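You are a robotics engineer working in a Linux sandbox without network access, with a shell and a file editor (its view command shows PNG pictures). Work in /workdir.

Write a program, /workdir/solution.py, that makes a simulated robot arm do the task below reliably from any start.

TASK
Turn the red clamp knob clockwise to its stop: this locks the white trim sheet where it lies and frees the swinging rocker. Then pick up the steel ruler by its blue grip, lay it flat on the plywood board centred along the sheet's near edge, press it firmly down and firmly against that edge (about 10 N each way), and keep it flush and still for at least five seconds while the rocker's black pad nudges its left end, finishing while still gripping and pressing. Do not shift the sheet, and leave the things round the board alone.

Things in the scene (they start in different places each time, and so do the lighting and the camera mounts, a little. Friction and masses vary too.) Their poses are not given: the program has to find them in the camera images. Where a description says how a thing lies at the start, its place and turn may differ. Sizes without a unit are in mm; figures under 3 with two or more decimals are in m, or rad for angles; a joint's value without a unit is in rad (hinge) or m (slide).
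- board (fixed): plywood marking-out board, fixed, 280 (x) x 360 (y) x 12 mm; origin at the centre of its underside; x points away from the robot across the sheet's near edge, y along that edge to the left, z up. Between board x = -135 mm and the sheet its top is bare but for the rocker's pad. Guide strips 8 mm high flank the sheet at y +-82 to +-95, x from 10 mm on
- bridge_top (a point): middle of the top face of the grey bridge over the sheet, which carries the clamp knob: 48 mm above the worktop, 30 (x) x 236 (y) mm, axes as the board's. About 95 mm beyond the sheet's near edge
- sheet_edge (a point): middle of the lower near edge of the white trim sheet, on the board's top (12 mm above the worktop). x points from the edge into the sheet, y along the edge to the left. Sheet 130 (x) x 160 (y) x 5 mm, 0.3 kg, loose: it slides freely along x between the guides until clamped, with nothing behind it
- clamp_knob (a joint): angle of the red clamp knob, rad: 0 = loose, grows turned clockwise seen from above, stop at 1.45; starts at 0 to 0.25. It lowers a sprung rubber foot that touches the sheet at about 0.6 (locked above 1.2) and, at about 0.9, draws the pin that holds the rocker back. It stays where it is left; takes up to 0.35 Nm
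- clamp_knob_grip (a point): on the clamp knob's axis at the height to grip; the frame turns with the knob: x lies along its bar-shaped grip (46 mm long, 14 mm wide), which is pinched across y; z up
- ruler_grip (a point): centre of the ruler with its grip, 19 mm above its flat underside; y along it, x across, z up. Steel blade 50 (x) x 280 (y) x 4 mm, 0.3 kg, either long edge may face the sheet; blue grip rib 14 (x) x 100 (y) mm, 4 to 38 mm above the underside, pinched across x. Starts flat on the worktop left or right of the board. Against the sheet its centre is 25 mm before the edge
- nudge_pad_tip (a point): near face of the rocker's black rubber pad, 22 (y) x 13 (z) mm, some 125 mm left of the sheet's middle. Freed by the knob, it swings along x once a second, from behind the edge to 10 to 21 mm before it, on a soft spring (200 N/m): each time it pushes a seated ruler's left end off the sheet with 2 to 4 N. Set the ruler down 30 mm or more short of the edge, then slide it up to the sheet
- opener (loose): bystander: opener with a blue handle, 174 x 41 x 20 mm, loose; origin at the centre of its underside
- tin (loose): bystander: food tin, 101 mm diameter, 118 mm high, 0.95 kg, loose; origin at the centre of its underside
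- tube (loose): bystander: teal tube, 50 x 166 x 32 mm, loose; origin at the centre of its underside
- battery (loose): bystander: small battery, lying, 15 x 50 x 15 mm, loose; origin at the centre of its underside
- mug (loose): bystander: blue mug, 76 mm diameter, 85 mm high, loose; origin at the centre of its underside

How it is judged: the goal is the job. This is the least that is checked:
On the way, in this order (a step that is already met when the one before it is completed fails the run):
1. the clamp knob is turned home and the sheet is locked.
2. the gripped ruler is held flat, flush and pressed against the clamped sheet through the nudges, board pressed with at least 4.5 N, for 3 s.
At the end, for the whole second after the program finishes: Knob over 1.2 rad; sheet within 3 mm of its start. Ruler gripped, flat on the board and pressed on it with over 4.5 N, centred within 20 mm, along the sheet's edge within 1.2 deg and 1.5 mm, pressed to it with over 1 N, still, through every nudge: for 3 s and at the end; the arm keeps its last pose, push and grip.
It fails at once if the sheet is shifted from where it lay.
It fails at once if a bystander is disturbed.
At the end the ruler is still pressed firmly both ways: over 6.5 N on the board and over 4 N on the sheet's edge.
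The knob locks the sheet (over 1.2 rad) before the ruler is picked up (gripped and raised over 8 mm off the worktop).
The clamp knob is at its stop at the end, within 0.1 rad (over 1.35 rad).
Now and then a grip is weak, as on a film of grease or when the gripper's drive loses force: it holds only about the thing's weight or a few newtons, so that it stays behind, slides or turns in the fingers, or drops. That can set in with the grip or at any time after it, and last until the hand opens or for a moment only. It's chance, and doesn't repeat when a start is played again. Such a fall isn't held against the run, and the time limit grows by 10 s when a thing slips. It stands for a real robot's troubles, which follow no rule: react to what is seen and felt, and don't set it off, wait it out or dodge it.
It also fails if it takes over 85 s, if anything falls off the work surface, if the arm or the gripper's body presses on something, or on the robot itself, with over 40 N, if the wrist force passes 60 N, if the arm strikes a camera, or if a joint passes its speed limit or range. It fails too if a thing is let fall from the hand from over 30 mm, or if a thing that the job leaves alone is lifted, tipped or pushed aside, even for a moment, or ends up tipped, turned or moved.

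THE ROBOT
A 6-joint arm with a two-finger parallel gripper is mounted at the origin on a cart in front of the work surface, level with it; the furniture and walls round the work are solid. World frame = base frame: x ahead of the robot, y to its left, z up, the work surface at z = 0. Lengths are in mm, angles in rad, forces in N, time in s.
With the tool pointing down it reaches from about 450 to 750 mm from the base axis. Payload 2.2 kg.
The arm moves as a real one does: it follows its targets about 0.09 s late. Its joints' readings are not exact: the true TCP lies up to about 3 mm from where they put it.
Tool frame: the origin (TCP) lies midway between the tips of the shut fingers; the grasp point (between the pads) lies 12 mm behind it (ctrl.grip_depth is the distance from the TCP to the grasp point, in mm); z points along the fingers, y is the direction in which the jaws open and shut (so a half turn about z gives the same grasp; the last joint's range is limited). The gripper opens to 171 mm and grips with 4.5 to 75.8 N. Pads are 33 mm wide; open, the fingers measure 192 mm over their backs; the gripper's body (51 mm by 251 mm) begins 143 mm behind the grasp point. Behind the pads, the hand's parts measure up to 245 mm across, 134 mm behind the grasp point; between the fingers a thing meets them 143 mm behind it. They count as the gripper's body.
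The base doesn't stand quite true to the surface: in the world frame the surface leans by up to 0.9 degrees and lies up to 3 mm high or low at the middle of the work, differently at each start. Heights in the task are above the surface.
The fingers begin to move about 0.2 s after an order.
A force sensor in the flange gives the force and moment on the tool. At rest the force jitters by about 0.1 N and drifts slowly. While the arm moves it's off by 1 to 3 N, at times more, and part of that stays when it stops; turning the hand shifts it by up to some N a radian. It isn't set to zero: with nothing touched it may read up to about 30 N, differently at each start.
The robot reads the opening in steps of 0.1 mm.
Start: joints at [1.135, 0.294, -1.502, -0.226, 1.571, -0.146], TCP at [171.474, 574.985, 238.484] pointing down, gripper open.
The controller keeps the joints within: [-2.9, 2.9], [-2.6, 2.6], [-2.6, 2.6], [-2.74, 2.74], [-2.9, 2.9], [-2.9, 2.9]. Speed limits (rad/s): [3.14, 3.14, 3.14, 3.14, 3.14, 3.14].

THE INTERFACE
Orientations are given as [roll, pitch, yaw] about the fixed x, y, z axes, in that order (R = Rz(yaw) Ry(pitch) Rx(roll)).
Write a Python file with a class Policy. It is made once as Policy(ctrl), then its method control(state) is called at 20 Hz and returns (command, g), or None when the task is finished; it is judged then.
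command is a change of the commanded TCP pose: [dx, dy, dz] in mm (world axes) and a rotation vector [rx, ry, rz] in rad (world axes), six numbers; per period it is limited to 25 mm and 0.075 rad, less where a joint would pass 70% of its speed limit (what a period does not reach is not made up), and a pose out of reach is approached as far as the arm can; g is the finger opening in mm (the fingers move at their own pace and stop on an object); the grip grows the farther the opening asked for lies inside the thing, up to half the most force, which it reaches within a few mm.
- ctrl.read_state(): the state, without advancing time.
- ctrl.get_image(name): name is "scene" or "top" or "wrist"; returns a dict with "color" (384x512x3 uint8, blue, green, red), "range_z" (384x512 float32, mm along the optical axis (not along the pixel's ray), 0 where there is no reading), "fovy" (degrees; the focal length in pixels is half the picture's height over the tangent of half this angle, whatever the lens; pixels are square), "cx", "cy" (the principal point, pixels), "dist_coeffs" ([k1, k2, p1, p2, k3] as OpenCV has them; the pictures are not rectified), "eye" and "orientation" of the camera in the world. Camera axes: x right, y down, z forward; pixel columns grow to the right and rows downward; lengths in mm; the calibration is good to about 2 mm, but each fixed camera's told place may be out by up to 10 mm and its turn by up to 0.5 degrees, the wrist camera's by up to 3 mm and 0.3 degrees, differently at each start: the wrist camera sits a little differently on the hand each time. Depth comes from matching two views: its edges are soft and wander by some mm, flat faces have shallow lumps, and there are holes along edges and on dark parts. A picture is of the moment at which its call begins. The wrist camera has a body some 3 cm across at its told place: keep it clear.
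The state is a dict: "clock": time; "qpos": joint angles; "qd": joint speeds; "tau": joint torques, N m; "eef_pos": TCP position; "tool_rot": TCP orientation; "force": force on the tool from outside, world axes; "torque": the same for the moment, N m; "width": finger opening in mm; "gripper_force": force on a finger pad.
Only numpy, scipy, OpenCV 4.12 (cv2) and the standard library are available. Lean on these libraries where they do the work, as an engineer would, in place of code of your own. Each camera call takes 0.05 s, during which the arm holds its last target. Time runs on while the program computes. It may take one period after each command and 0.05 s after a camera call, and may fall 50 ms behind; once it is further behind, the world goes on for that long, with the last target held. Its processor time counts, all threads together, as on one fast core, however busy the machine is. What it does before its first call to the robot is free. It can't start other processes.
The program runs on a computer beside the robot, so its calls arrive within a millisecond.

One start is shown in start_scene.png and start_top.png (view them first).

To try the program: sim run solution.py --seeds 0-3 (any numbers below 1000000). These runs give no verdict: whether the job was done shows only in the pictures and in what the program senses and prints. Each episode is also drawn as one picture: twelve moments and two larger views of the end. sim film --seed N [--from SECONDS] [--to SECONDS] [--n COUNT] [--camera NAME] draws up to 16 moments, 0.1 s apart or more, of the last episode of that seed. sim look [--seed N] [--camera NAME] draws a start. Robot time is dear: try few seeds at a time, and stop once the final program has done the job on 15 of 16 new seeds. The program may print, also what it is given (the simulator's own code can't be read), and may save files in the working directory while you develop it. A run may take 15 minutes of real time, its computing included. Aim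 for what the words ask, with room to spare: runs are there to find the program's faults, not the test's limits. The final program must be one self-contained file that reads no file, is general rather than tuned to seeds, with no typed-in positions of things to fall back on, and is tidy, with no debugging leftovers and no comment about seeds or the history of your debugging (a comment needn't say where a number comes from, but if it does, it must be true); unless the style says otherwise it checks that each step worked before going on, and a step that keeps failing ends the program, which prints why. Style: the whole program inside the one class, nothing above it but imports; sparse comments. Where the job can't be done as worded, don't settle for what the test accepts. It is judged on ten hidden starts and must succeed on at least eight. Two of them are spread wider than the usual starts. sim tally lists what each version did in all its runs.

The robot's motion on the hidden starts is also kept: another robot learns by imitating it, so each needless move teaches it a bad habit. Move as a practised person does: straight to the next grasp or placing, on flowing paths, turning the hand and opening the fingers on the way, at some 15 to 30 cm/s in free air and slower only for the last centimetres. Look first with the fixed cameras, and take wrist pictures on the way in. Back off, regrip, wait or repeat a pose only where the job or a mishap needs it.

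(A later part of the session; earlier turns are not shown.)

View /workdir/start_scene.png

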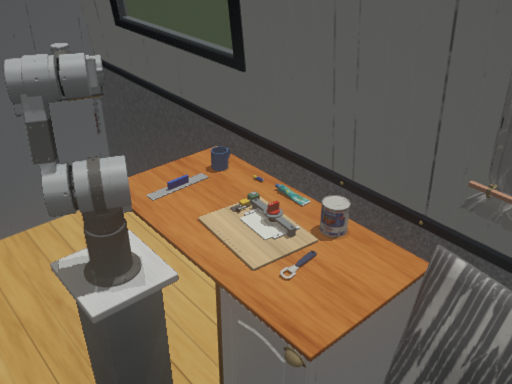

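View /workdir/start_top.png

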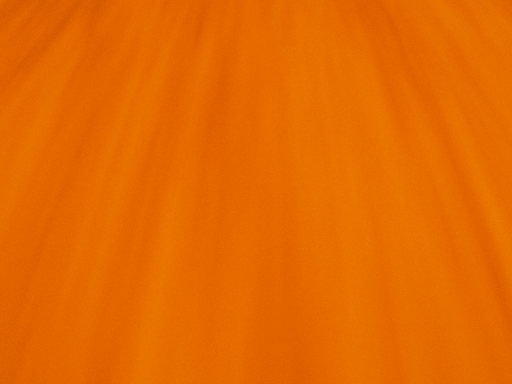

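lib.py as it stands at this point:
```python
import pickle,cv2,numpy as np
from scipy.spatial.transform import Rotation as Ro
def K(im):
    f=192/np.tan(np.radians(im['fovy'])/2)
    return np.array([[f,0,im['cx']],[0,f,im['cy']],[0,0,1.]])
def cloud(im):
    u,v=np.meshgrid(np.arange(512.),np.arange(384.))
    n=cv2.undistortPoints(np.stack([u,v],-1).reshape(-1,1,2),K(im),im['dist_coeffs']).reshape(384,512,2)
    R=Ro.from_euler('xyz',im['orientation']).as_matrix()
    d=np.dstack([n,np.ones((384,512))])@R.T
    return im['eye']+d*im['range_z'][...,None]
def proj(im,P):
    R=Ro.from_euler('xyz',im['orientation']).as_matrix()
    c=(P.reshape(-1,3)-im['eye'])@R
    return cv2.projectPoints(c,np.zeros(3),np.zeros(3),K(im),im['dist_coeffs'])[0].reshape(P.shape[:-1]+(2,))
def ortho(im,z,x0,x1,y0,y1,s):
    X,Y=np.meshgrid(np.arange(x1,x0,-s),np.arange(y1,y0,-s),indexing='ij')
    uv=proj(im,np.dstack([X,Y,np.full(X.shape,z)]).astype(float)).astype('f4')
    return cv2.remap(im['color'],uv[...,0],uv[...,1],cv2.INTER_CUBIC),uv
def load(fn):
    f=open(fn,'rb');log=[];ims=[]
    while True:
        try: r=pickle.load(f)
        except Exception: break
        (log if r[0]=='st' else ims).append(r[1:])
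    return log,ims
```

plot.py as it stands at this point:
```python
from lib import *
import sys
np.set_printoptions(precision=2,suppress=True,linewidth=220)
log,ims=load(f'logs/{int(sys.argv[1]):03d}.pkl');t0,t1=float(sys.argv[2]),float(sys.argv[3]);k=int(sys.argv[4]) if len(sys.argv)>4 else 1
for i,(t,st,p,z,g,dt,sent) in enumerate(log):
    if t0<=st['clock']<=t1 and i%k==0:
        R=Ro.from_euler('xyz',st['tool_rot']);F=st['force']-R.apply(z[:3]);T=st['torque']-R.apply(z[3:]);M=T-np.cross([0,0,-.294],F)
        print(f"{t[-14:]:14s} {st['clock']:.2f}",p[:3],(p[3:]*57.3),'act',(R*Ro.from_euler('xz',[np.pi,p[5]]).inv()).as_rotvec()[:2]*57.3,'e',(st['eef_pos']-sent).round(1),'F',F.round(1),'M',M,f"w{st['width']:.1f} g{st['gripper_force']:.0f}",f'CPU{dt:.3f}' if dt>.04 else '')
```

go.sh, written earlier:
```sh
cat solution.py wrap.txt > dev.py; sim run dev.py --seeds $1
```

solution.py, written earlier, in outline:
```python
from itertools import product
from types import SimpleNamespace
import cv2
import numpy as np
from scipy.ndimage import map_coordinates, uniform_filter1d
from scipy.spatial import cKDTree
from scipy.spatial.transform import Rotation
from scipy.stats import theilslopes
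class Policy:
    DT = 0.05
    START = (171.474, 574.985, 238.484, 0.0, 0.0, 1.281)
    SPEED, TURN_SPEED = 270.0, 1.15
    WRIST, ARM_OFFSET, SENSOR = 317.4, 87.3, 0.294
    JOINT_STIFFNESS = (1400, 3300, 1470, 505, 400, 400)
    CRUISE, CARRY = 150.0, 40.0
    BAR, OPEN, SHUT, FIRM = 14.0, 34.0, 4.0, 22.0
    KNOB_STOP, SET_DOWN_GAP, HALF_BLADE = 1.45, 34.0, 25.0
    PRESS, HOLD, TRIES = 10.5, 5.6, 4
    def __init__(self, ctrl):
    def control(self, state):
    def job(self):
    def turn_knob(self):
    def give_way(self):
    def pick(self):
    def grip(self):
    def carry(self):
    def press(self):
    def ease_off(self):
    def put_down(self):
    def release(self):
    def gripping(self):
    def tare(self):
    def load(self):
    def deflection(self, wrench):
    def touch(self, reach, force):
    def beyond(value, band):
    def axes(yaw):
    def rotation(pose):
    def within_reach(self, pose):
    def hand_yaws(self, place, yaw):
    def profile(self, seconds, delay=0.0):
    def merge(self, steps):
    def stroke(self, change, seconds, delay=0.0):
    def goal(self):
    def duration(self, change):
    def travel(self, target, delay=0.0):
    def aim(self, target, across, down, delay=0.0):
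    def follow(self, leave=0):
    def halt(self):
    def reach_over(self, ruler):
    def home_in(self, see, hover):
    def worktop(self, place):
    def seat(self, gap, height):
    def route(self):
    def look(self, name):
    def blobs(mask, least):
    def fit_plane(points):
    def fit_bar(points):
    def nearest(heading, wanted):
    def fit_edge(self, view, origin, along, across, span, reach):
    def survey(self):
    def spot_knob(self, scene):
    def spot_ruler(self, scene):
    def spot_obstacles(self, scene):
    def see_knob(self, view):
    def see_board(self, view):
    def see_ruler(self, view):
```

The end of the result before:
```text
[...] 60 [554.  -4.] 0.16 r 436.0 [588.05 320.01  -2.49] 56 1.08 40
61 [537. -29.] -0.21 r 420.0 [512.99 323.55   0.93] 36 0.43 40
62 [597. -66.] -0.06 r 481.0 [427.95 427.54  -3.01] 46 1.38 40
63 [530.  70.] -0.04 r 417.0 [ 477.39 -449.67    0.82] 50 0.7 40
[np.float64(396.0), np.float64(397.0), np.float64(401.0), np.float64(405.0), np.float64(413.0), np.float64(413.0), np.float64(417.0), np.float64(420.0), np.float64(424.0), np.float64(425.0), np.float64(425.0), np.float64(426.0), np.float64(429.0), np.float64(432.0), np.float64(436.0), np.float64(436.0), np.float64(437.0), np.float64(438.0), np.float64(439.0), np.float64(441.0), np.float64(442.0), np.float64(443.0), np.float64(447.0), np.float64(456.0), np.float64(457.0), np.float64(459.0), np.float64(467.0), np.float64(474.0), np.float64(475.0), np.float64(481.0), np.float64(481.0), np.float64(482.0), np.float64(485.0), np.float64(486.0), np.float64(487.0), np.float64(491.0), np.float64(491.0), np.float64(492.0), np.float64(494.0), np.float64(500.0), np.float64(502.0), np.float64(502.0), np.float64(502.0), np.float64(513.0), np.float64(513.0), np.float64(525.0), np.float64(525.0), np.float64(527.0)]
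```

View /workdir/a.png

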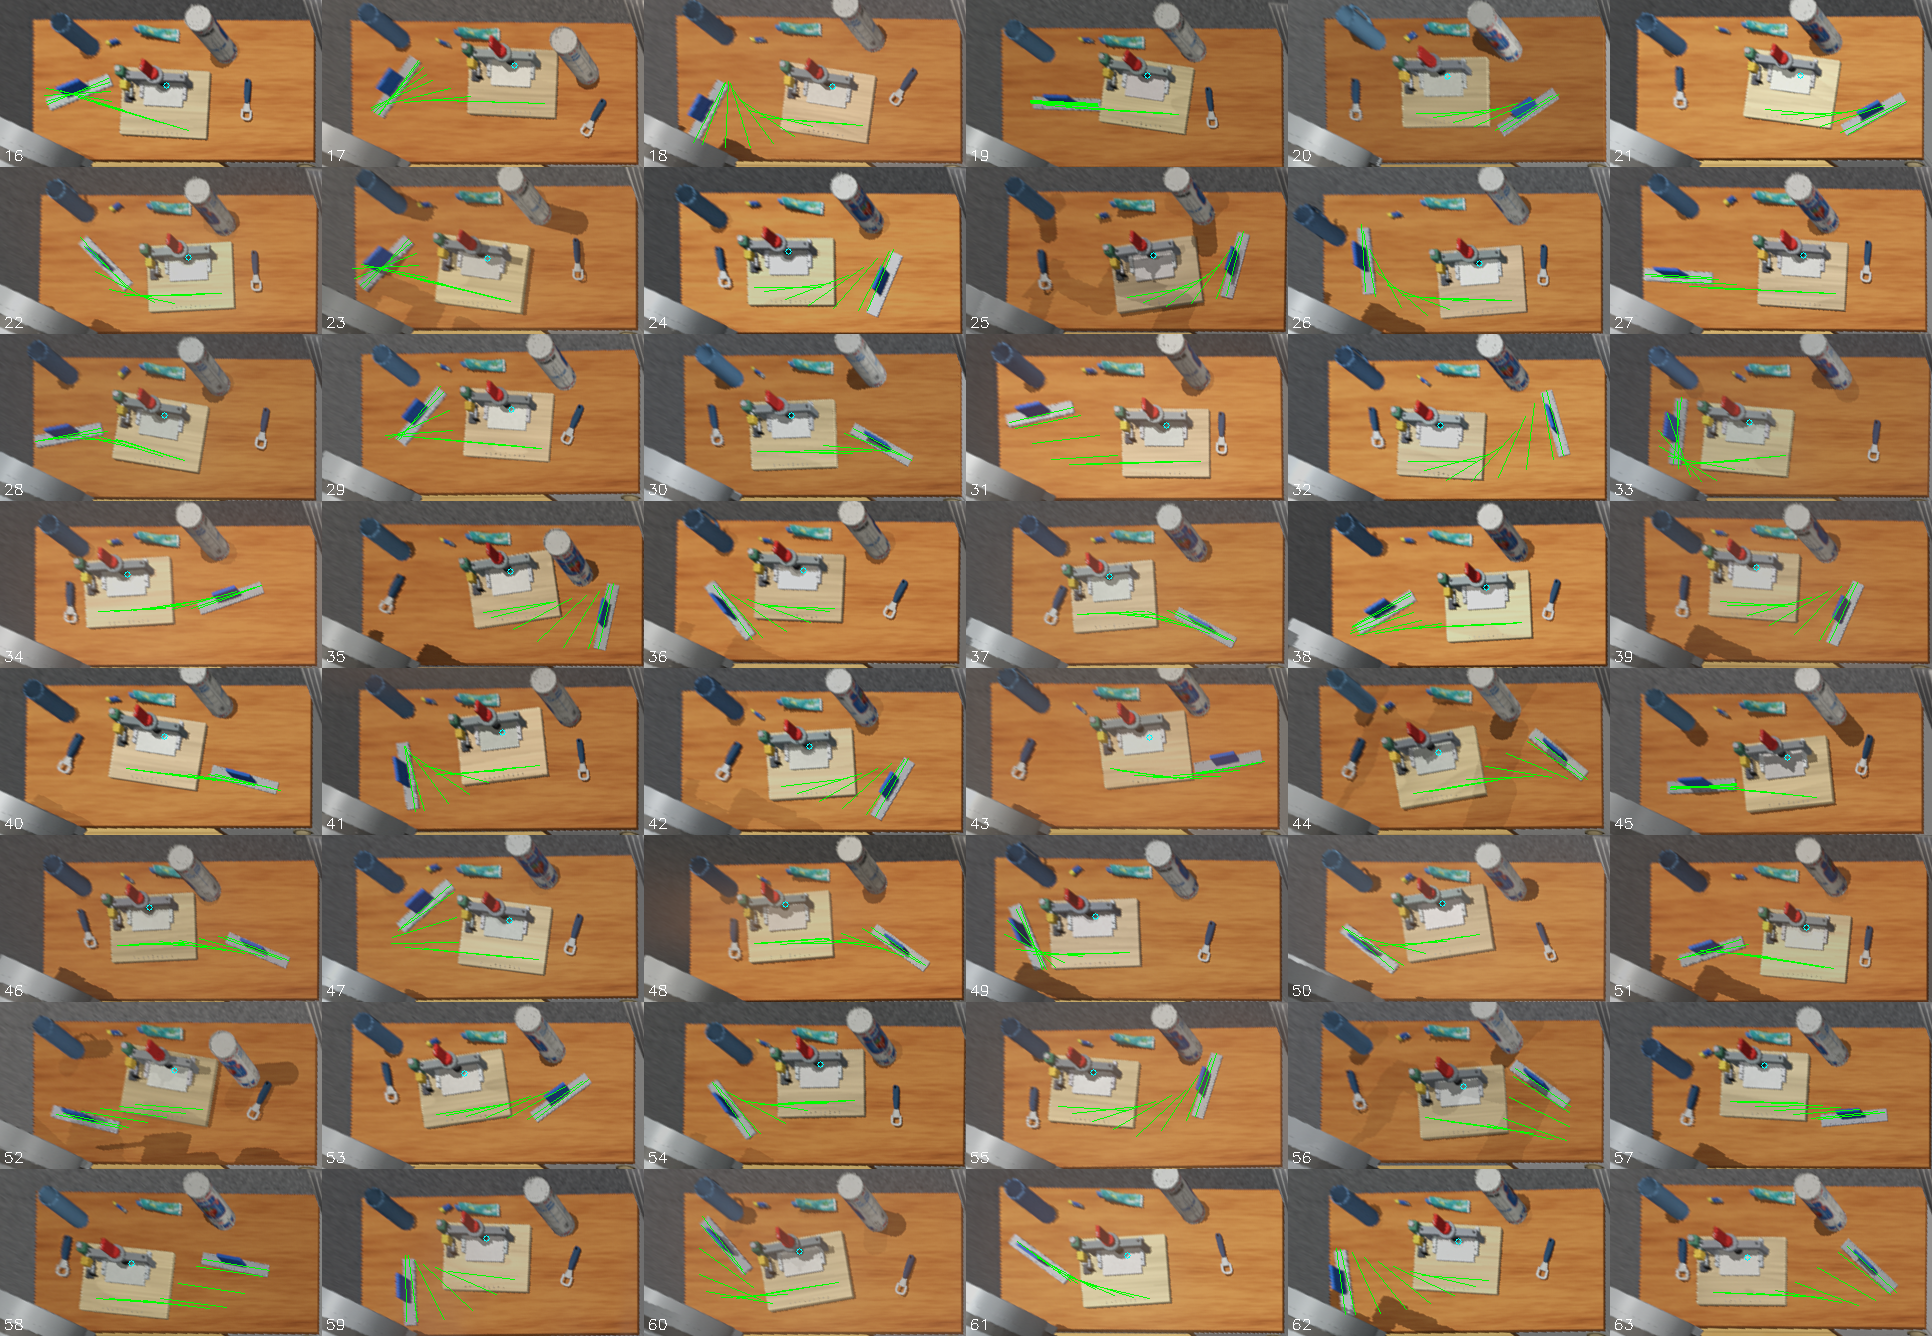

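```bash
cd /workdir; cat > rep.py <<'E'
from lib import *
import sys
from solution import Policy
np.set_printoptions(precision=2,suppress=True,linewidth=220)
I=[]
for n in sys.argv[1:]:
    log,ims=load(f'logs/{int(n):03d}.pkl')
    t,st,p,z,g,dt,sent=log[-1]
    def W(l):
        st,z=l[1],l[3];R=Ro.from_euler('xyz',st['tool_rot']);F=st['force']-R.apply(z[:3]);T=st['torque']-R.apply(z[3:]);return np.r_[F,T-np.cross([0,0,-.294],F)]
    w=np.array([W(l) for l in log[-100:]]);pos=np.array([l[1]['eef_pos'] for l in log[-100:]])
    pk=max(((np.linalg.norm(W(l)[:3]),l[0],l[1]['clock']) for l in log if l[1]['clock']>4.6 and l[3].any()))
    tp=[l[1]['clock'] for l in log if l[0].startswith('press')]
    print(n,'r',np.hypot(*st['eef_pos'][:2]).round(1),'q3min',min(l[1]['qpos'][2] for l in log).round(3),'tilt',(Ro.from_euler('xyz',st['tool_rot'])*Ro.from_euler('xz',[np.pi,p[5]]).inv()).as_rotvec()[:2]*57.3,'W',w.mean(0),'ptp',np.ptp(w,axis=0)[:3].round(1),'move',np.ptp(pos,axis=0),'peak',round(pk[0]),pk[1],round(pk[2],1),'press',round(tp[-1]-tp[0],1) if tp else None)
    I.append(ims[-1][3]['color'][:350,90:440].copy());cv2.putText(I[-1],n,(3,20),0,.7,(0,0,0),2)
while len(I)%4: I.append(I[0]*0)
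cv2.imwrite('a.png',cv2.resize(np.vstack([np.hstack(I[i:i+4]) for i in range(0,len(I),4)]),None,fx=1.35,fy=1.35))
E
for s in 32 58 14; do bash go.sh $s; done | tee out.txt; python3 rep.py $(grep " log " out.txt | awk '{print $2}')
```

```text
seed 32: ran (25.6 s)
  peaks (forces smoothed over 0.04 s; joint_speed as a share of its limit): {'wrist_N': 30.01, 'joint_speed': 0.53}
  printed:
    log 150
      board True [432.8  19.2] -0.0702 [8.40000e-03 2.90000e-03 1.20366e+01] d 91.4
    2.45 knob [524.007, 12.778, 74.048, 0.003, -0.008, -0.29]
      board True [433.8  17.8] -0.0699 [9.40000e-03 2.70000e-03 1.17651e+01] d 93.8
    3.10 knob [527.359, 11.212, 74.524, 0.003, -0.009, -0.299]
    8.55 ruler [540.435, -461.181, 14.117, 0.002, -0.008, 0.286]
    9.20 ruler [540.348, -462.438, 14.557, 0.002, -0.006, 0.27]
    route 48 [-165.4, 484.32, 0.0, 0.0, -0.0, -1.91] 40
    12.45 held True [-0.7142, -0.9949, -1.5248, -0.0001, 0.0037]
    14.35 held True [-0.9325, -1.0939, -1.432, -0.0015, 0.0041]
      board True [434.8  18.3] -0.0768 [ 1.28000e-02 -1.40000e-03  1.03067e+01] d 92.8
    Holding with 10.9 N on the board and 11.0 N on the edge
seed 32 drawn, picture: /workdir/pics/film_70_32.png
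1 run
seed 58: ran (35.45 s)
  peaks (forces smoothed over 0.04 s; joint_speed as a share of its limit): {'wrist_N': 25.75, 'joint_speed': 0.41}
  printed:
    log 1473
      board True [413.2 118.9] -0.1001 [-9.80000e-03  1.05000e-02  1.66088e+01] d 92.0
    2.10 knob [504.656, 109.728, 70.678, 0.011, 0.01, -0.198]
      board True [413.9 117.1] -0.0988 [-8.20000e-03  1.05000e-02  1.60882e+01] d 94.4
    2.75 knob [507.876, 107.821, 70.742, 0.01, 0.008, -0.206]
    8.25 ruler None
    8.60 ruler [508.52, -330.805, 5.852, 0.009, 0.008, -1.754]
    9.25 ruler [508.497, -331.634, 5.772, 0.009, 0.009, -1.753]
    route 49 [-153.29, 454.59, 0.0, 0.0, -0.0, 0.08] 40
    12.20 held True [-1.0217, -1.4208, -0.3723, 0.0025, -0.0009]
    14.15 held True [-0.9466, -1.4279, -0.2806, 0.0011, -0.0011]
      board True [414.2 117.2] -0.0994 [-7.700e-03  9.400e-03  1.564e+01] d 94.1
    Holding with 9.8 N on the board and 10.1 N on the edge
seed 58 drawn, picture: /workdir/pics/film_71_58.png
1 run
seed 14: ran (28.55 s)
  peaks (forces smoothed over 0.04 s; joint_speed as a share of its limit): {'wrist_N': 22.71, 'joint_speed': 0.54}
  printed:
    log 2205
      board True [ 445.5 -134.2] 0.1178 [ 9.0000e-03 -3.1000e-03  9.0959e+00] d 93.1
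    2.85 knob [537.975, -123.253, 72.16, -0.003, -0.009, -0.083]
      board True [ 446.  -135.7] 0.1181 [ 9.8000e-03 -3.5000e-03  8.9487e+00] d 95.2
    3.50 knob [540.539, -124.473, 72.387, -0.004, -0.01, -0.077]
    9.20 ruler [572.191, 390.457, 9.664, -0.005, -0.012, -0.596]
    9.85 ruler [572.212, 392.548, 9.523, -0.004, -0.011, -0.583]
    route 71 [-184.78, -535.19, 0.0, 0.0, 0.0, 2.27] 40
    12.95 held True [-0.8038, 0.1467, -0.4836, 0.0003, 0.0013]
    16.00 held True [-0.6398, 0.0349, -0.6537, 0.0009, 0.0027]
      board True [ 448.2 -135.8] 0.1221 [ 4.40000e-03 -5.60000e-03  1.07075e+01] d 93.1
    Holding with 11.0 N on the board and 11.0 N on the edge
seed 14 drawn, picture: /workdir/pics/film_72_14.png
1 run
150 r 408.9 q3min -2.593 tilt [-0.14 -0.73] W [-14.    -0.34  10.96   0.41   0.08   0.34] ptp [0.9 0.9 0.7] move [0.11 0.06 0.09] peak 33 press 17.4 press 8.4
1473 r 404.5 q3min -2.591 tilt [0.38 0.46] W [-13.38   1.36   9.91   0.58  -0.17   0.22] ptp [0.9 0.7 0.7] move [0.09 0.07 0.07] peak 32 press 16.6 press 18.6
2205 r 445.7 q3min -2.589 tilt [-0.58 -0.29] W [-14.75  -0.46  11.18   0.36  -0.35  -0.18] ptp [0.7 1.  0.8] move [0.1  0.08 0.09] peak 26 press 19.1 press 9.8
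```

```bash
cd /workdir; python3 plot.py 1473 14.9 21 2 | cut -c7-190;  python3 plot.py 1473 21 30 8 | cut -c7-190; echo;  python3 plot.py 2205 16.9 22.4 2 | cut -c7-190
```

View /workdir/a.png

```text
touch    14.95 [354.01 122.22  19.29] [  0.48   0.45 -95.76] act [0.87 4.26] e [ 1.  -0.1  1.6] F [ 0.6 -0.   0. ] M [ 0.01  0.13 -0.  ] w13.9 g38 
touch    15.05 [354.01 122.22  18.79] [  0.48   0.45 -95.76] act [0.87 4.32] e [ 0.7 -0.1  1.3] F [ 0.1 -0.3  0.3] M [ 0.11  0.03 -0.  ] w13.9 g38 
touch    15.15 [354.01 122.22  18.29] [  0.48   0.45 -95.76] act [0.87 4.38] e [ 0.3 -0.1  1. ] F [ 0.5 -0.3  0.2] M [0.09 0.17 0.01] w13.9 g38 
touch    15.25 [354.01 122.22  17.79] [  0.48   0.45 -95.76] act [0.87 4.42] e [ 0.2 -0.1  0.8] F [ 0.5 -0.5  0.2] M [ 0.16  0.15 -0.  ] w13.9 g38 
touch    15.35 [354.01 122.22  17.29] [  0.48   0.45 -95.76] act [0.88 4.43] e [ 0.2 -0.1  0.7] F [ 0.3 -0.3  0.5] M [0.12 0.12 0.  ] w13.9 g38 
         15.45 [354.05 122.17  17.13] [  0.48   0.49 -95.76] act [0.9  4.38] e [0.6 0.2 0.7] F [-0.6 -0.5  4.4] M [0.23 0.19 0.02] w13.9 g38 
         15.55 [355.25 122.01  16.93] [  0.47   0.54 -95.76] act [0.91 4.31] e [-0.2  0.4  1. ] F [-1.3 -0.5  7.6] M [0.22 0.28 0.01] w13.9 g38 
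         15.65 [357.51 121.75  16.8 ] [  0.47   0.53 -95.76] act [0.91 4.15] e [-1.6  0.7  1.2] F [-2.8  0.1  8.6] M [-0.01 -0.05  0.01] w13.9 g38 
         15.75 [360.03 121.5   16.8 ] [  0.46   0.47 -95.76] act [0.9  3.77] e [-1.9  0.8  1.2] F [-2.9  0.  11.7] M [0.07 0.13 0.02] w13.9 g38 
         15.85 [362.67 121.27  16.87] [  0.46   0.41 -95.76] act [0.85 3.32] e [-2.   0.9  1.1] F [-3.5  0.1 12.6] M [ 0.08 -0.    0.02] w13.9 g38 
         15.95 [365.22 121.02  16.89] [  0.46   0.36 -95.76] act [0.81 2.88] e [-2.1  0.8  1. ] F [-3.6 -0.2 10.9] M [ 0.16 -0.11  0.02] w13.9 g38 
         16.05 [367.74 120.78  16.89] [  0.45   0.33 -95.76] act [0.76 2.42] e [-2.1  0.8  1. ] F [-3.2 -0.  10.3] M [ 0.1  -0.06  0.02] w13.9 g38 
         16.15 [370.24 120.53  16.88] [  0.45   0.31 -95.76] act [0.71 1.97] e [-2.1  0.8  1. ] F [-3.4  0.2 10.7] M [ 0.03 -0.11  0.02] w13.9 g38 
         16.25 [372.68 120.28  16.82] [  0.45   0.3  -95.76] act [0.67 1.52] e [-2.   0.8  1. ] F [-3.7 -0.3  9.7] M [ 0.16 -0.24  0.02] w13.9 g38 
         16.35 [375.1  120.02  16.75] [  0.45   0.3  -95.76] act [0.62 1.08] e [-2.   0.8  1. ] F [-3.6 -0.2  9.9] M [ 0.14 -0.2   0.02] w13.9 g38 
         16.45 [377.55 119.77  16.71] [  0.45   0.29 -95.76] act [0.58 0.63] e [-1.9  0.8  1. ] F [-3.5  0.1 10.2] M [ 0.06 -0.13  0.02] w13.9 g38 
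         16.55 [380.78 119.57  17.19] [  0.46   0.21 -95.77] act [0.54 0.21] e [-2.7  0.8  0.4] F [-8.4 -0.5 23.2] M [0.06 0.49 0.17] w13.9 g38 
         16.65 [382.41 119.52  18.25] [  0.46   0.06 -95.77] act [0.53 0.08] e [-2.2  0.9 -0.6] F [-8.5 -1.  21. ] M [0.2  0.55 0.21] w13.9 g38 
         16.75 [383.19 119.43  18.71] [  0.47   0.04 -95.78] act [0.53 0.11] e [-1.7  0.9 -1. ] F [-2.6  0.5  7.4] M [-0.03  0.27  0.07] w13.9 g38 
         16.85 [383.61 119.31  18.93] [  0.46   0.06 -95.79] act [0.53 0.16] e [-1.6  0.8 -1.2] F [-1.9  0.7  5.1] M [-0.03  0.18  0.02] w13.9 g38 
         16.95 [383.94 119.18  19.08] [  0.46   0.08 -95.81] act [0.48 0.23] e [-1.7  0.4 -1.3] F [-0.7 -0.   0.7] M [0.18 0.02 0.03] w13.9 g38 
         17.05 [384.26 119.05  19.23] [  0.45   0.1  -95.82] act [0.42 0.22] e [-1.5 -0.  -1.1] F [-0.6  0.1 -0.3] M [-0.04  0.01  0.01] w13.9 g38 
         17.15 [384.59 118.93  19.38] [  0.45   0.12 -95.83] act [0.42 0.17] e [-1.   0.  -0.7] F [-0.6 -0.   0.2] M [ 0.03 -0.    0.02] w13.9 g38 
         17.25 [384.91 118.8   19.53] [  0.44   0.16 -95.84] act [0.43 0.17] e [-0.8  0.1 -0.5] F [-0.6 -0.1  0. ] M [0.08 0.   0.02] w13.9 g38 
         17.35 [385.24 118.67  19.68] [  0.44   0.18 -95.85] act [0.42 0.2 ] e [-0.8  0.  -0.5] F [-1.  -0.1  0.2] M [0.05 0.06 0.12] w13.9 g38 
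         17.45 [385.56 118.55  19.83] [  0.43   0.19 -95.86] act [0.43 0.27] e [-1.2  0.1 -0.7] F [-2.8 -0.4  1. ] M [ 0.18 -0.02  0.27] w13.9 g38 
         17.55 [385.88 118.44  19.99] [  0.43   0.19 -95.86] act [0.44 0.3 ] e [-1.3  0.2 -0.7] F [-3.  0. -0.] M [ 0.1  -0.06  0.29] w13.9 g38 
         17.65 [386.21 118.32  20.14] [  0.42   0.2  -95.87] act [0.43 0.27] e [-1.   0.2 -0.6] F [-1.7  0.1 -0.9] M [0.02 0.   0.14] w13.9 g38 
         17.75 [386.53 118.19  20.29] [  0.42   0.24 -95.88] act [0.43 0.09] e [0.4 0.2 0.3] F [-0.1  0.2  0.3] M [-0.04  0.08  0.01] w13.9 g38 
         17.85 [386.85 118.06  20.44] [  0.41   0.28 -95.89] act [0.42 0.18] e [-0.   0.1  0. ] F [ 0.1 -0.1 -0.4] M [0.07 0.25 0.01] w13.9 g38 
         17.95 [387.17 117.93  20.59] [  0.41   0.29 -95.9 ] act [0.42 0.24] e [-0.2  0.1 -0.1] F [ 0.4 -0.6 -0.1] M [0.2 0.3 0. ] w13.9 g38 
         18.05 [387.49 117.81  20.74] [  0.4    0.3  -95.91] act [0.41 0.26] e [-0.2  0.1 -0.1] F [-0.3 -0.3 -0.5] M [0.11 0.09 0.01] w13.9 g38 
         18.15 [387.81 117.68  20.89] [  0.4    0.31 -95.93] act [0.41 0.29] e [-0.3  0.2 -0.1] F [-0.3 -0.  -0.3] M [0.02 0.11 0.  ] w13.9 g38 
         18.25 [388.13 117.55  21.04] [  0.39   0.3  -95.94] act [0.4  0.33] e [-0.6  0.2 -0.3] F [-1.1 -0.   0.1] M [0.04 0.24 0.16] w13.9 g38 
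         18.35 [388.45 117.44  21.19] [  0.38   0.29 -95.94] act [0.41 0.39] e [-1.1  0.3 -0.6] F [-2.6 -0.3  1.4] M [0.16 0.15 0.33] w13.9 g38 
         18.45 [388.76 117.33  21.34] [  0.37   0.27 -95.94] act [0.41 0.38] e [-1.1  0.4 -0.6] F [-2.4  0.4  0.5] M [0.   0.21 0.32] w13.9 g38 
         18.55 [389.08 117.21  21.49] [  0.36   0.25 -95.94] act [0.41 0.39] e [-1.3  0.5 -0.7] F [-4.   0.7  0.3] M [-0.02  0.07  0.27] w13.9 g38 
         18.65 [389.4  117.1   21.64] [  0.35   0.23 -95.95] act [0.42 0.4 ] e [-1.5  0.6 -0.9] F [-5.4  1.4  0.8] M [-0.1   0.04  0.26] w13.9 g38 
         18.75 [389.72 116.98  21.79] [  0.34   0.2  -95.95] act [0.43 0.42] e [-1.9  0.7 -1.1] F [-6.5  1.2  1. ] M [-0.    0.06  0.3 ] w13.9 g38 
         18.85 [390.04 116.87  21.94] [  0.33   0.17 -95.96] act [0.43 0.44] e [-2.2  0.8 -1.3] F [-7.   1.3  1.2] M [0.04 0.11 0.31] w13.9 g38 
         18.95 [390.32 116.76  22.08] [  0.32   0.13 -95.96] act [0.43 0.45] e [-2.5  0.9 -1.4] F [-8.   1.6  1.1] M [-0.01 -0.    0.33] w13.9 g38 
         19.05 [390.53 116.66  22.16] [  0.31   0.11 -95.96] act [0.44 0.46] e [-2.7  1.  -1.5] F [-8.4  1.6  1.3] M [0.01 0.07 0.33] w13.9 g38 
         19.15 [390.67 116.57  22.2 ] [  0.3    0.1  -95.95] act [0.44 0.45] e [-2.8  1.1 -1.5] F [-8.9  1.7  1.8] M [0.02 0.09 0.37] w13.9 g38 
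         19.25 [390.75 116.49  22.21] [  0.3    0.09 -95.95] act [0.44 0.46] e [-2.9  1.1 -1.6] F [-9.1  1.5  1.7] M [0.11 0.14 0.38] w13.9 g38 
         19.35 [390.78 116.42  22.19] [  0.29   0.09 -95.94] act [0.44 0.46] e [-2.9  1.2 -1.6] F [-9.8  1.6  1.8] M [ 0.11 -0.01  0.37] w13.9 g38 
         19.45 [390.79 116.34  22.16] [  0.28   0.09 -95.94] act [0.44 0.46] e [-2.9  1.3 -1.5] F [-9.7  1.8  1.7] M [0.09 0.07 0.34] w13.9 g38 
         19.55 [390.77 116.27  22.1 ] [  0.27   0.1  -95.94] act [0.45 0.47] e [-2.9  1.3 -1.5] F [-9.9  1.9  1.2] M [ 0.09 -0.04  0.33] w13.9 g38 
         19.65 [390.77 116.2   22.06] [  0.26   0.1  -95.93] act [0.45 0.47] e [-2.9  1.4 -1.5] F [-9.9  2.   1.4] M [ 0.09 -0.02  0.32] w13.9 g38 
         19.75 [390.78 116.15  22.03] [  0.26   0.1  -95.93] act [0.45 0.47] e [-3.   1.5 -1.5] F [-10.    2.1   1.3] M [ 0.08 -0.02  0.3 ] w13.9 g38 
         19.85 [390.79 116.11  22.  ] [  0.25   0.1  -95.93] act [0.45 0.46] e [-2.9  1.5 -1.4] F [-9.9  2.4  0.9] M [ 0.04 -0.09  0.31] w13.9 g38 
         19.95 [390.83 116.09  21.98] [  0.25   0.1  -95.92] act [0.45 0.47] e [-3.   1.5 -1.4] F [-9.3  2.5  0.3] M [0.01 0.02 0.3 ] w13.9 g38 
         20.05 [390.84 116.08  21.96] [  0.25   0.1  -95.92] act [0.45 0.47] e [-3.   1.5 -1.4] F [-9.4  2.6  0.6] M [-0.01  0.03  0.32] w13.9 g38 
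         20.15 [390.88 116.08  21.94] [  0.25   0.1  -95.91] act [0.46 0.47] e [-3.   1.5 -1.4] F [-9.6  2.7  1.3] M [-0.04  0.06  0.31] w13.9 g38 
         20.25 [390.86 116.05  21.9 ] [  0.25   0.1  -95.91] act [0.46 0.47] e [-3.   1.5 -1.4] F [-10.    2.4   1.8] M [0.03 0.04 0.3 ] w13.9 g38 
         20.35 [390.88 116.05  21.88] [  0.25   0.1  -95.91] act [0.45 0.47] e [-3.   1.5 -1.3] F [-9.3  2.8  1.6] M [-0.07  0.11  0.27] w13.9 g38 
         20.45 [390.93 116.05  21.87] [  0.25   0.09 -95.9 ] act [0.45 0.48] e [-3.1  1.4 -1.4] F [-9.6  2.6  1.1] M [-0.03  0.01  0.27] w13.9 g38 
         20.55 [390.94 116.03  21.84] [  0.25   0.08 -95.9 ] act [0.44 0.48] e [-3.1  1.4 -1.4] F [-9.8  2.6  1.6] M [-0.06  0.03  0.26] w13.9 g38 
         20.65 [390.94 115.99  21.8 ] [  0.25   0.08 -95.9 ] act [0.44 0.49] e [-3.1  1.4 -1.4] F [-9.8  2.3  1.8] M [0.04 0.1  0.26] w13.9 g38 
         20.75 [390.89 115.96  21.73] [  0.24   0.09 -95.9 ] act [0.44 0.49] e [-3.1  1.4 -1.4] F [-10.2   2.4   1.9] M [0.   0.01 0.27] w13.9 g38 
         20.85 [390.81 115.94  21.65] [  0.24   0.09 -95.9 ] act [0.43 0.49] e [-3.   1.5 -1.4] F [-10.4   2.4   2.1] M [ 0.   -0.01  0.27] w13.9 g38 
         20.95 [390.68 115.92  21.53] [  0.24   0.11 -95.89] act [0.44 0.49] e [-2.9  1.4 -1.3] F [-10.6   2.6   2.7] M [-0.06  0.08  0.28] w13.9 g38 
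         21.25 [390.14 115.83  21.09] [  0.23   0.17 -95.88] act [0.43 0.5 ] e [-2.4  1.5 -1. ] F [-10.1   2.6   2. ] M [-0.01  0.02  0.24] w13.9 g38 
         21.65 [389.85 115.67  20.76] [  0.21   0.19 -95.88] act [0.42 0.5 ] e [-2.1  1.6 -0.9] F [-10.1   2.5   1.5] M [-0.02 -0.01  0.24] w13.9 g38 
         22.05 [389.71 115.52  20.51] [  0.2    0.21 -95.88] act [0.42 0.48] e [-1.9  1.6 -0.8] F [-9.8  2.2  2.2] M [0.13 0.15 0.24] w13.9 g38 
         22.45 [389.95 115.37  20.51] [  0.18   0.17 -95.88] act [0.4  0.49] e [-2.2  1.6 -1. ] F [-9.6  2.3  1. ] M [0.11 0.14 0.23] w13.9 g38 
         22.85 [389.79 115.27  20.26] [  0.18   0.19 -95.88] act [0.4  0.48] e [-2.1  1.7 -0.9] F [-10.7   2.3   2.6] M [0.11 0.   0.25] w13.9 g38 
         23.25 [389.84 115.14  20.14] [  0.17   0.18 -95.88] act [0.39 0.49] e [-2.1  1.6 -0.9] F [-9.8  2.3  1.4] M [0.12 0.06 0.22] w13.9 g38 
         23.65 [389.8  115.    19.97] [  0.16   0.19 -95.88] act [0.38 0.48] e [-2.1  1.7 -0.9] F [-10.4   2.3   2.4] M [0.13 0.05 0.24] w13.9 g38 
         24.05 [389.92 114.85  19.88] [  0.14   0.17 -95.88] act [0.37 0.49] e [-2.2  1.7 -1. ] F [-9.6  2.3  1.6] M [0.14 0.16 0.23] w13.9 g38 
         24.45 [389.83 114.74  19.67] [  0.14   0.18 -95.88] act [0.36 0.48] e [-2.1  1.7 -0.9] F [-10.2   2.4   2.2] M [0.12 0.09 0.24] w13.9 g38 
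         24.85 [389.78 114.6   19.49] [  0.12   0.18 -95.88] act [0.35 0.49] e [-2.1  1.7 -1. ] F [-9.6  2.6  1.4] M [0.06 0.05 0.22] w13.9 g38 
         25.25 [389.66 114.59  19.28] [  0.13   0.2  -95.88] act [0.34 0.49] e [-2.   1.6 -0.9] F [-10.3   2.8   2.4] M [-0.06 -0.05  0.23] w13.9 g38 
         25.65 [389.57 114.44  19.07] [  0.12   0.21 -95.88] act [0.34 0.49] e [-1.9  1.6 -0.8] F [-9.2  2.3  1.3] M [0.12 0.07 0.21] w13.9 g38 
         26.05 [389.7  114.24  18.98] [  0.1    0.19 -95.88] act [0.33 0.49] e [-2.   1.7 -0.9] F [-10.    2.    2.4] M [0.23 0.1  0.22] w13.9 g38 
         26.45 [389.37 113.98  18.62] [  0.07   0.24 -95.88] act [0.33 0.49] e [-1.7  1.9 -0.7] F [-10.4   2.    3.3] M [0.32 0.04 0.24] w13.9 g38 
         26.85 [389.08 113.79  18.28] [  0.05   0.28 -95.89] act [0.34 0.48] e [-1.4  2.  -0.4] F [-10.7   2.1   4.2] M [ 0.39 -0.09  0.23] w13.9 g38 
         27.25 [388.83 113.68  17.98] [  0.05   0.31 -95.89] act [0.35 0.49] e [-1.2  2.1 -0.3] F [-10.2   2.    5.3] M [0.5  0.05 0.24] w13.9 g38 
         27.65 [388.78 113.69  17.83] [  0.07   0.32 -95.89] act [0.37 0.48] e [-1.2  2.1 -0.3] F [-11.2   1.9   6.2] M [ 0.62 -0.06  0.24] w13.9 g38 
         28.05 [388.65 113.84  17.69] [  0.1    0.33 -95.88] act [0.37 0.47] e [-1.   1.9 -0.1] F [-12.4   1.8   8.6] M [ 0.61 -0.09  0.24] w13.9 g38 
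         28.45 [388.57 114.08  17.62] [  0.14   0.34 -95.86] act [0.37 0.46] e [-0.9  1.7 -0. ] F [-13.2   1.6  10.1] M [ 0.53 -0.13  0.23] w13.9 g38 
         28.85 [388.57 114.08  17.62] [  0.14   0.34 -95.86] act [0.37 0.46] e [-0.9  1.7 -0. ] F [-13.5   1.2  10. ] M [ 0.63 -0.21  0.21] w13.9 g38 
         29.25 [388.57 114.08  17.62] [  0.14   0.34 -95.86] act [0.38 0.46] e [-0.9  1.7 -0.1] F [-13.1   1.3  10. ] M [ 0.61 -0.1   0.22] w13.9 g38 
         29.65 [388.56 114.08  17.62] [  0.14   0.34 -95.86] act [0.38 0.46] e [-0.9  1.7 -0.1] F [-13.7   1.2  10. ] M [ 0.62 -0.28  0.23] w13.9 g38 

touch    16.90 [ 389.5  -142.37   17.55] [-0.27 -0.24 97.16] act [-0.33 -0.36] e [ 0.9 -0.2  1.6] F [ 0.1 -1.   1. ] M [0.32 0.06 0.01] w13.9 g38 
touch    17.00 [ 389.5  -142.37   17.05] [-0.27 -0.24 97.16] act [-0.3  -0.31] e [0.5 0.  1.2] F [0.1 0.3 0.1] M [-0.07  0.04  0.01] w13.9 g38 
touch    17.10 [ 389.5  -142.37   16.55] [-0.27 -0.24 97.16] act [-0.28 -0.28] e [0.3 0.  0.9] F [-0.2  0.7  0.3] M [-0.23 -0.06 -0.01] w13.9 g38 
touch    17.20 [ 389.5  -142.37   16.05] [-0.27 -0.24 97.16] act [-0.27 -0.26] e [0.2 0.  0.8] F [-0.2  0.7  0.3] M [-0.22 -0.03  0.01] w13.9 g38 
touch    17.30 [ 389.5  -142.37   15.55] [-0.27 -0.24 97.16] act [-0.32 -0.31] e [ 0.5 -0.3  1.1] F [-0.8  1.1  2.1] M [-0.37 -0.18 -0.02] w13.9 g38 
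         17.40 [ 390.16 -141.99   15.58] [-0.23 -0.18 97.17] act [-0.37 -0.39] e [ 0.4 -1.   1. ] F [-2.4  2.2  9.8] M [-0.26 -0.02 -0.01] w13.9 g38 
         17.50 [ 392.27 -141.65   15.58] [-0.23 -0.15 97.17] act [-0.38 -0.37] e [-1.7 -1.4  1. ] F [-3.9  2.  12.4] M [-0.2  -0.2   0.05] w13.9 g38 
         17.60 [ 394.76 -141.32   15.59] [-0.23 -0.14 97.17] act [-0.42 -0.31] e [-2.8 -1.8  1. ] F [-3.8  0.7 10. ] M [-0.09 -0.39  0.01] w13.9 g38 
         17.70 [ 397.16 -140.97   15.53] [-0.22 -0.12 97.17] act [-0.42 -0.3 ] e [-2.7 -2.   1.1] F [-3.8  0.5  9.9] M [-0.08 -0.47 -0.01] w13.9 g38 
         17.80 [ 399.61 -140.64   15.51] [-0.22 -0.11 97.17] act [-0.43 -0.3 ] e [-2.6 -2.1  1.2] F [-4.   0.4 10.3] M [-0.02 -0.51  0.  ] w13.9 g38 
         17.90 [ 402.1  -140.34   15.53] [-0.22 -0.1  97.17] act [-0.43 -0.29] e [-2.6 -2.1  1.2] F [-4.3  0.5 10.5] M [-0.05 -0.56 -0.01] w13.9 g38 
         18.00 [ 404.63 -140.06   15.57] [-0.22 -0.1  97.17] act [-0.43 -0.28] e [-2.7 -2.   1.1] F [-3.3 -0.  11.2] M [ 0.08 -0.26  0.01] w13.9 g38 
         18.10 [ 407.13 -139.77   15.6 ] [-0.23 -0.1  97.17] act [-0.44 -0.29] e [-2.6 -2.   1.2] F [-2.6 -0.3 10.5] M [ 0.16 -0.06  0.01] w13.9 g38 
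         18.20 [ 409.65 -139.49   15.64] [-0.23 -0.1  97.17] act [-0.43 -0.28] e [-2.7 -2.   1.1] F [-3.7  0.1 11.3] M [ 0.06 -0.35  0.02] w13.9 g38 
         18.30 [ 412.2  -139.22   15.71] [-0.24 -0.11 97.17] act [-0.44 -0.28] e [-2.7 -2.1  1.1] F [-4.7 -0.1 11.6] M [ 0.19 -0.54  0.05] w13.9 g38 
         18.40 [ 414.72 -138.93   15.74] [-0.24 -0.11 97.17] act [-0.44 -0.29] e [-2.7 -2.   1.1] F [-3.1  0.3 10.5] M [ 0.01 -0.21  0.01] w13.9 g38 
         18.50 [ 417.24 -138.65   15.79] [-0.24 -0.11 97.17] act [-0.44 -0.28] e [-2.7 -2.   1.1] F [-3.2  0.4 11.2] M [-0.03 -0.22  0.01] w13.9 g38 
         18.60 [ 419.74 -138.36   15.82] [-0.25 -0.11 97.17] act [-0.44 -0.29] e [-2.7 -2.   1.1] F [-3.4 -0.1 10.7] M [ 0.13 -0.29  0.01] w13.9 g38 
         18.70 [ 421.9  -138.14   15.88] [-0.25 -0.11 97.17] act [-0.44 -0.29] e [-2.3 -1.9  1. ] F [-3.6 -0.4 11.5] M [ 0.22 -0.34  0.02] w13.9 g38 
         18.80 [ 423.09 -138.03   15.93] [-0.26 -0.12 97.17] act [-0.44 -0.29] e [-1.3 -1.7  1. ] F [-3.4  0.2 10.8] M [ 0.04 -0.32  0.01] w13.9 g38 
         18.90 [ 424.1  -138.08   16.58] [-0.27 -0.26 97.19] act [-0.48 -0.25] e [-1.1 -1.6  0.4] F [-11.4   3.   22. ] M [ 0.13 -0.58 -0.1 ] w13.9 g38 
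         19.00 [ 425.23 -138.13   17.34] [-0.3  -0.43 97.21] act [-0.51 -0.22] e [-2.2 -1.6 -0.4] F [-11.9   2.7  20.4] M [ 0.15 -0.55 -0.19] w13.9 g38 
         19.10 [ 426.21 -138.19   18.02] [-0.32 -0.59 97.23] act [-0.52 -0.22] e [-3.1 -1.6 -1.1] F [-13.5   2.8  21.8] M [ 0.25 -0.57 -0.2 ] w13.9 g38 
         19.20 [ 426.95 -138.23   18.54] [-0.34 -0.71 97.25] act [-0.54 -0.23] e [-3.8 -1.5 -1.6] F [-14.7   2.5  20.4] M [ 0.28 -0.59 -0.21] w13.9 g38 
         19.30 [ 427.53 -138.22   18.94] [-0.34 -0.81 97.26] act [-0.55 -0.24] e [-4.4 -1.5 -2. ] F [-14.5   2.1  18.3] M [ 0.28 -0.42 -0.21] w13.9 g38 
         19.40 [ 427.96 -138.21   19.24] [-0.35 -0.88 97.26] act [-0.55 -0.25] e [-4.8 -1.6 -2.3] F [-14.5   1.7  16.3] M [ 0.24 -0.48 -0.22] w13.9 g38 
         19.50 [ 428.28 -138.15   19.44] [-0.35 -0.93 97.27] act [-0.56 -0.26] e [-5.2 -1.6 -2.5] F [-15.    1.6  15.4] M [ 0.23 -0.48 -0.24] w13.9 g38 
         19.60 [ 428.47 -138.09   19.57] [-0.35 -0.96 97.27] act [-0.57 -0.27] e [-5.3 -1.7 -2.6] F [-15.2   1.2  14.2] M [ 0.25 -0.48 -0.24] w13.9 g38 
         19.70 [ 428.62 -138.01   19.66] [-0.34 -0.99 97.28] act [-0.57 -0.27] e [-5.5 -1.8 -2.7] F [-15.2   1.3  13.9] M [ 0.2  -0.41 -0.24] w13.9 g38 
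         19.80 [ 428.72 -137.96   19.72] [-0.34 -1.01 97.28] act [-0.57 -0.27] e [-5.5 -1.8 -2.7] F [-15.6   0.9  13.7] M [ 0.3  -0.46 -0.23] w13.9 g38 
         19.90 [ 428.8  -137.9    19.78] [-0.33 -1.02 97.28] act [-0.57 -0.27] e [-5.6 -1.9 -2.8] F [-15.6   0.9  13.4] M [ 0.26 -0.41 -0.23] w13.9 g38 
         20.00 [ 428.83 -137.83   19.8 ] [-0.32 -1.03 97.28] act [-0.57 -0.27] e [-5.7 -1.9 -2.9] F [-15.3   0.6  12.6] M [ 0.29 -0.33 -0.24] w13.9 g38 
         20.10 [ 428.82 -137.78   19.79] [-0.32 -1.03 97.28] act [-0.58 -0.27] e [-5.7 -2.  -2.8] F [-15.9   0.2  12.7] M [ 0.38 -0.47 -0.24] w13.9 g38 
         20.20 [ 428.79 -137.73   19.77] [-0.31 -1.04 97.27] act [-0.57 -0.27] e [-5.7 -2.  -2.8] F [-15.8   0.5  12.6] M [ 0.3  -0.45 -0.23] w13.9 g38 
         20.30 [ 428.76 -137.68   19.75] [-0.31 -1.03 97.27] act [-0.58 -0.27] e [-5.6 -2.1 -2.8] F [-15.9   0.2  12.6] M [ 0.38 -0.43 -0.24] w13.9 g38 
         20.40 [ 428.74 -137.65   19.75] [-0.31 -1.04 97.27] act [-0.57 -0.27] e [-5.6 -2.1 -2.8] F [-15.8   0.   12.5] M [ 0.42 -0.39 -0.22] w13.9 g38 
         20.50 [ 428.7  -137.61   19.73] [-0.3  -1.03 97.27] act [-0.58 -0.27] e [-5.6 -2.1 -2.8] F [-15.9   0.3  12.6] M [ 0.32 -0.43 -0.22] w13.9 g38 
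         20.60 [ 428.66 -137.58   19.7 ] [-0.3  -1.03 97.27] act [-0.58 -0.27] e [-5.5 -2.2 -2.7] F [-15.9   0.   12.6] M [ 0.41 -0.4  -0.21] w13.9 g38 
         20.70 [ 428.62 -137.55   19.69] [-0.3  -1.03 97.27] act [-0.58 -0.27] e [-5.5 -2.2 -2.7] F [-15.9   0.2  12.9] M [ 0.36 -0.41 -0.21] w13.9 g38 
         20.80 [ 428.58 -137.51   19.67] [-0.29 -1.03 97.26] act [-0.57 -0.27] e [-5.5 -2.3 -2.7] F [-16.1   0.4  12.8] M [ 0.31 -0.44 -0.21] w13.9 g38 
         20.90 [ 428.55 -137.47   19.65] [-0.29 -1.02 97.26] act [-0.58 -0.28] e [-5.4 -2.3 -2.7] F [-15.9   0.1  12.7] M [ 0.36 -0.4  -0.2 ] w13.9 g38 
         21.00 [ 428.46 -137.42   19.6 ] [-0.29 -1.01 97.26] act [-0.58 -0.28] e [-5.3 -2.4 -2.6] F [-15.8   0.1  12.2] M [ 0.33 -0.44 -0.2 ] w13.9 g38 
         21.10 [ 428.49 -137.42   19.63] [-0.29 -1.02 97.26] act [-0.58 -0.28] e [-5.3 -2.4 -2.6] F [-14.8  -0.3  11.8] M [ 0.38 -0.28 -0.2 ] w13.9 g38 
         21.20 [ 428.49 -137.4    19.63] [-0.28 -1.02 97.26] act [-0.58 -0.28] e [-5.4 -2.4 -2.7] F [-15.   -0.2  11.8] M [ 0.33 -0.36 -0.2 ] w13.9 g38 
         21.30 [ 428.5  -137.4    19.65] [-0.29 -1.02 97.26] act [-0.58 -0.28] e [-5.3 -2.3 -2.7] F [-14.9  -0.3  11.6] M [ 0.35 -0.35 -0.19] w13.9 g38 
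         21.40 [ 428.49 -137.4    19.65] [-0.28 -1.02 97.26] act [-0.58 -0.28] e [-5.3 -2.4 -2.7] F [-15.2  -0.5  11.3] M [ 0.39 -0.46 -0.19] w13.9 g38 
         21.50 [ 428.5  -137.4    19.66] [-0.29 -1.03 97.25] act [-0.58 -0.28] e [-5.3 -2.3 -2.7] F [-14.8  -0.6  11.5] M [ 0.4  -0.36 -0.19] w13.9 g38 
         21.60 [ 428.5  -137.4    19.66] [-0.29 -1.03 97.25] act [-0.58 -0.28] e [-5.3 -2.4 -2.7] F [-14.9  -0.7  10.9] M [ 0.42 -0.39 -0.18] w13.9 g38 
         21.70 [ 428.51 -137.41   19.67] [-0.29 -1.03 97.25] act [-0.58 -0.28] e [-5.4 -2.4 -2.7] F [-14.8  -0.6  11.4] M [ 0.4  -0.39 -0.18] w13.9 g38 
         21.80 [ 428.51 -137.41   19.67] [-0.29 -1.03 97.25] act [-0.58 -0.28] e [-5.4 -2.3 -2.7] F [-14.7  -0.5  11.3] M [ 0.37 -0.34 -0.18] w13.9 g38 
         21.90 [ 428.51 -137.41   19.67] [-0.29 -1.03 97.25] act [-0.58 -0.28] e [-5.4 -2.4 -2.7] F [-14.9  -0.4  11.4] M [ 0.34 -0.39 -0.18] w13.9 g38 
         22.00 [ 428.52 -137.41   19.68] [-0.29 -1.03 97.25] act [-0.58 -0.29] e [-5.4 -2.4 -2.7] F [-14.7  -0.4  11.3] M [ 0.33 -0.35 -0.18] w13.9 g38 
         22.10 [ 428.52 -137.42   19.68] [-0.29 -1.03 97.25] act [-0.57 -0.28] e [-5.4 -2.3 -2.8] F [-15.1  -0.4  11.6] M [ 0.35 -0.46 -0.19] w13.9 g38 
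         22.20 [ 428.53 -137.42   19.68] [-0.29 -1.03 97.25] act [-0.58 -0.28] e [-5.4 -2.4 -2.7] F [-14.3  -0.6  11. ] M [ 0.4  -0.23 -0.18] w13.9 g38 
         22.30 [ 428.53 -137.42   19.69] [-0.29 -1.03 97.25] act [-0.58 -0.28] e [-5.4 -2.3 -2.7] F [-14.9  -0.6  11.2] M [ 0.4  -0.41 -0.18] w13.9 g38 
         22.40 [ 428.53 -137.42   19.69] [-0.29 -1.03 97.25] act [-0.58 -0.28] e [-5.4 -2.4 -2.7] F [-14.6  -1.   11.2] M [ 0.5  -0.31 -0.19] w13.9 g38
```

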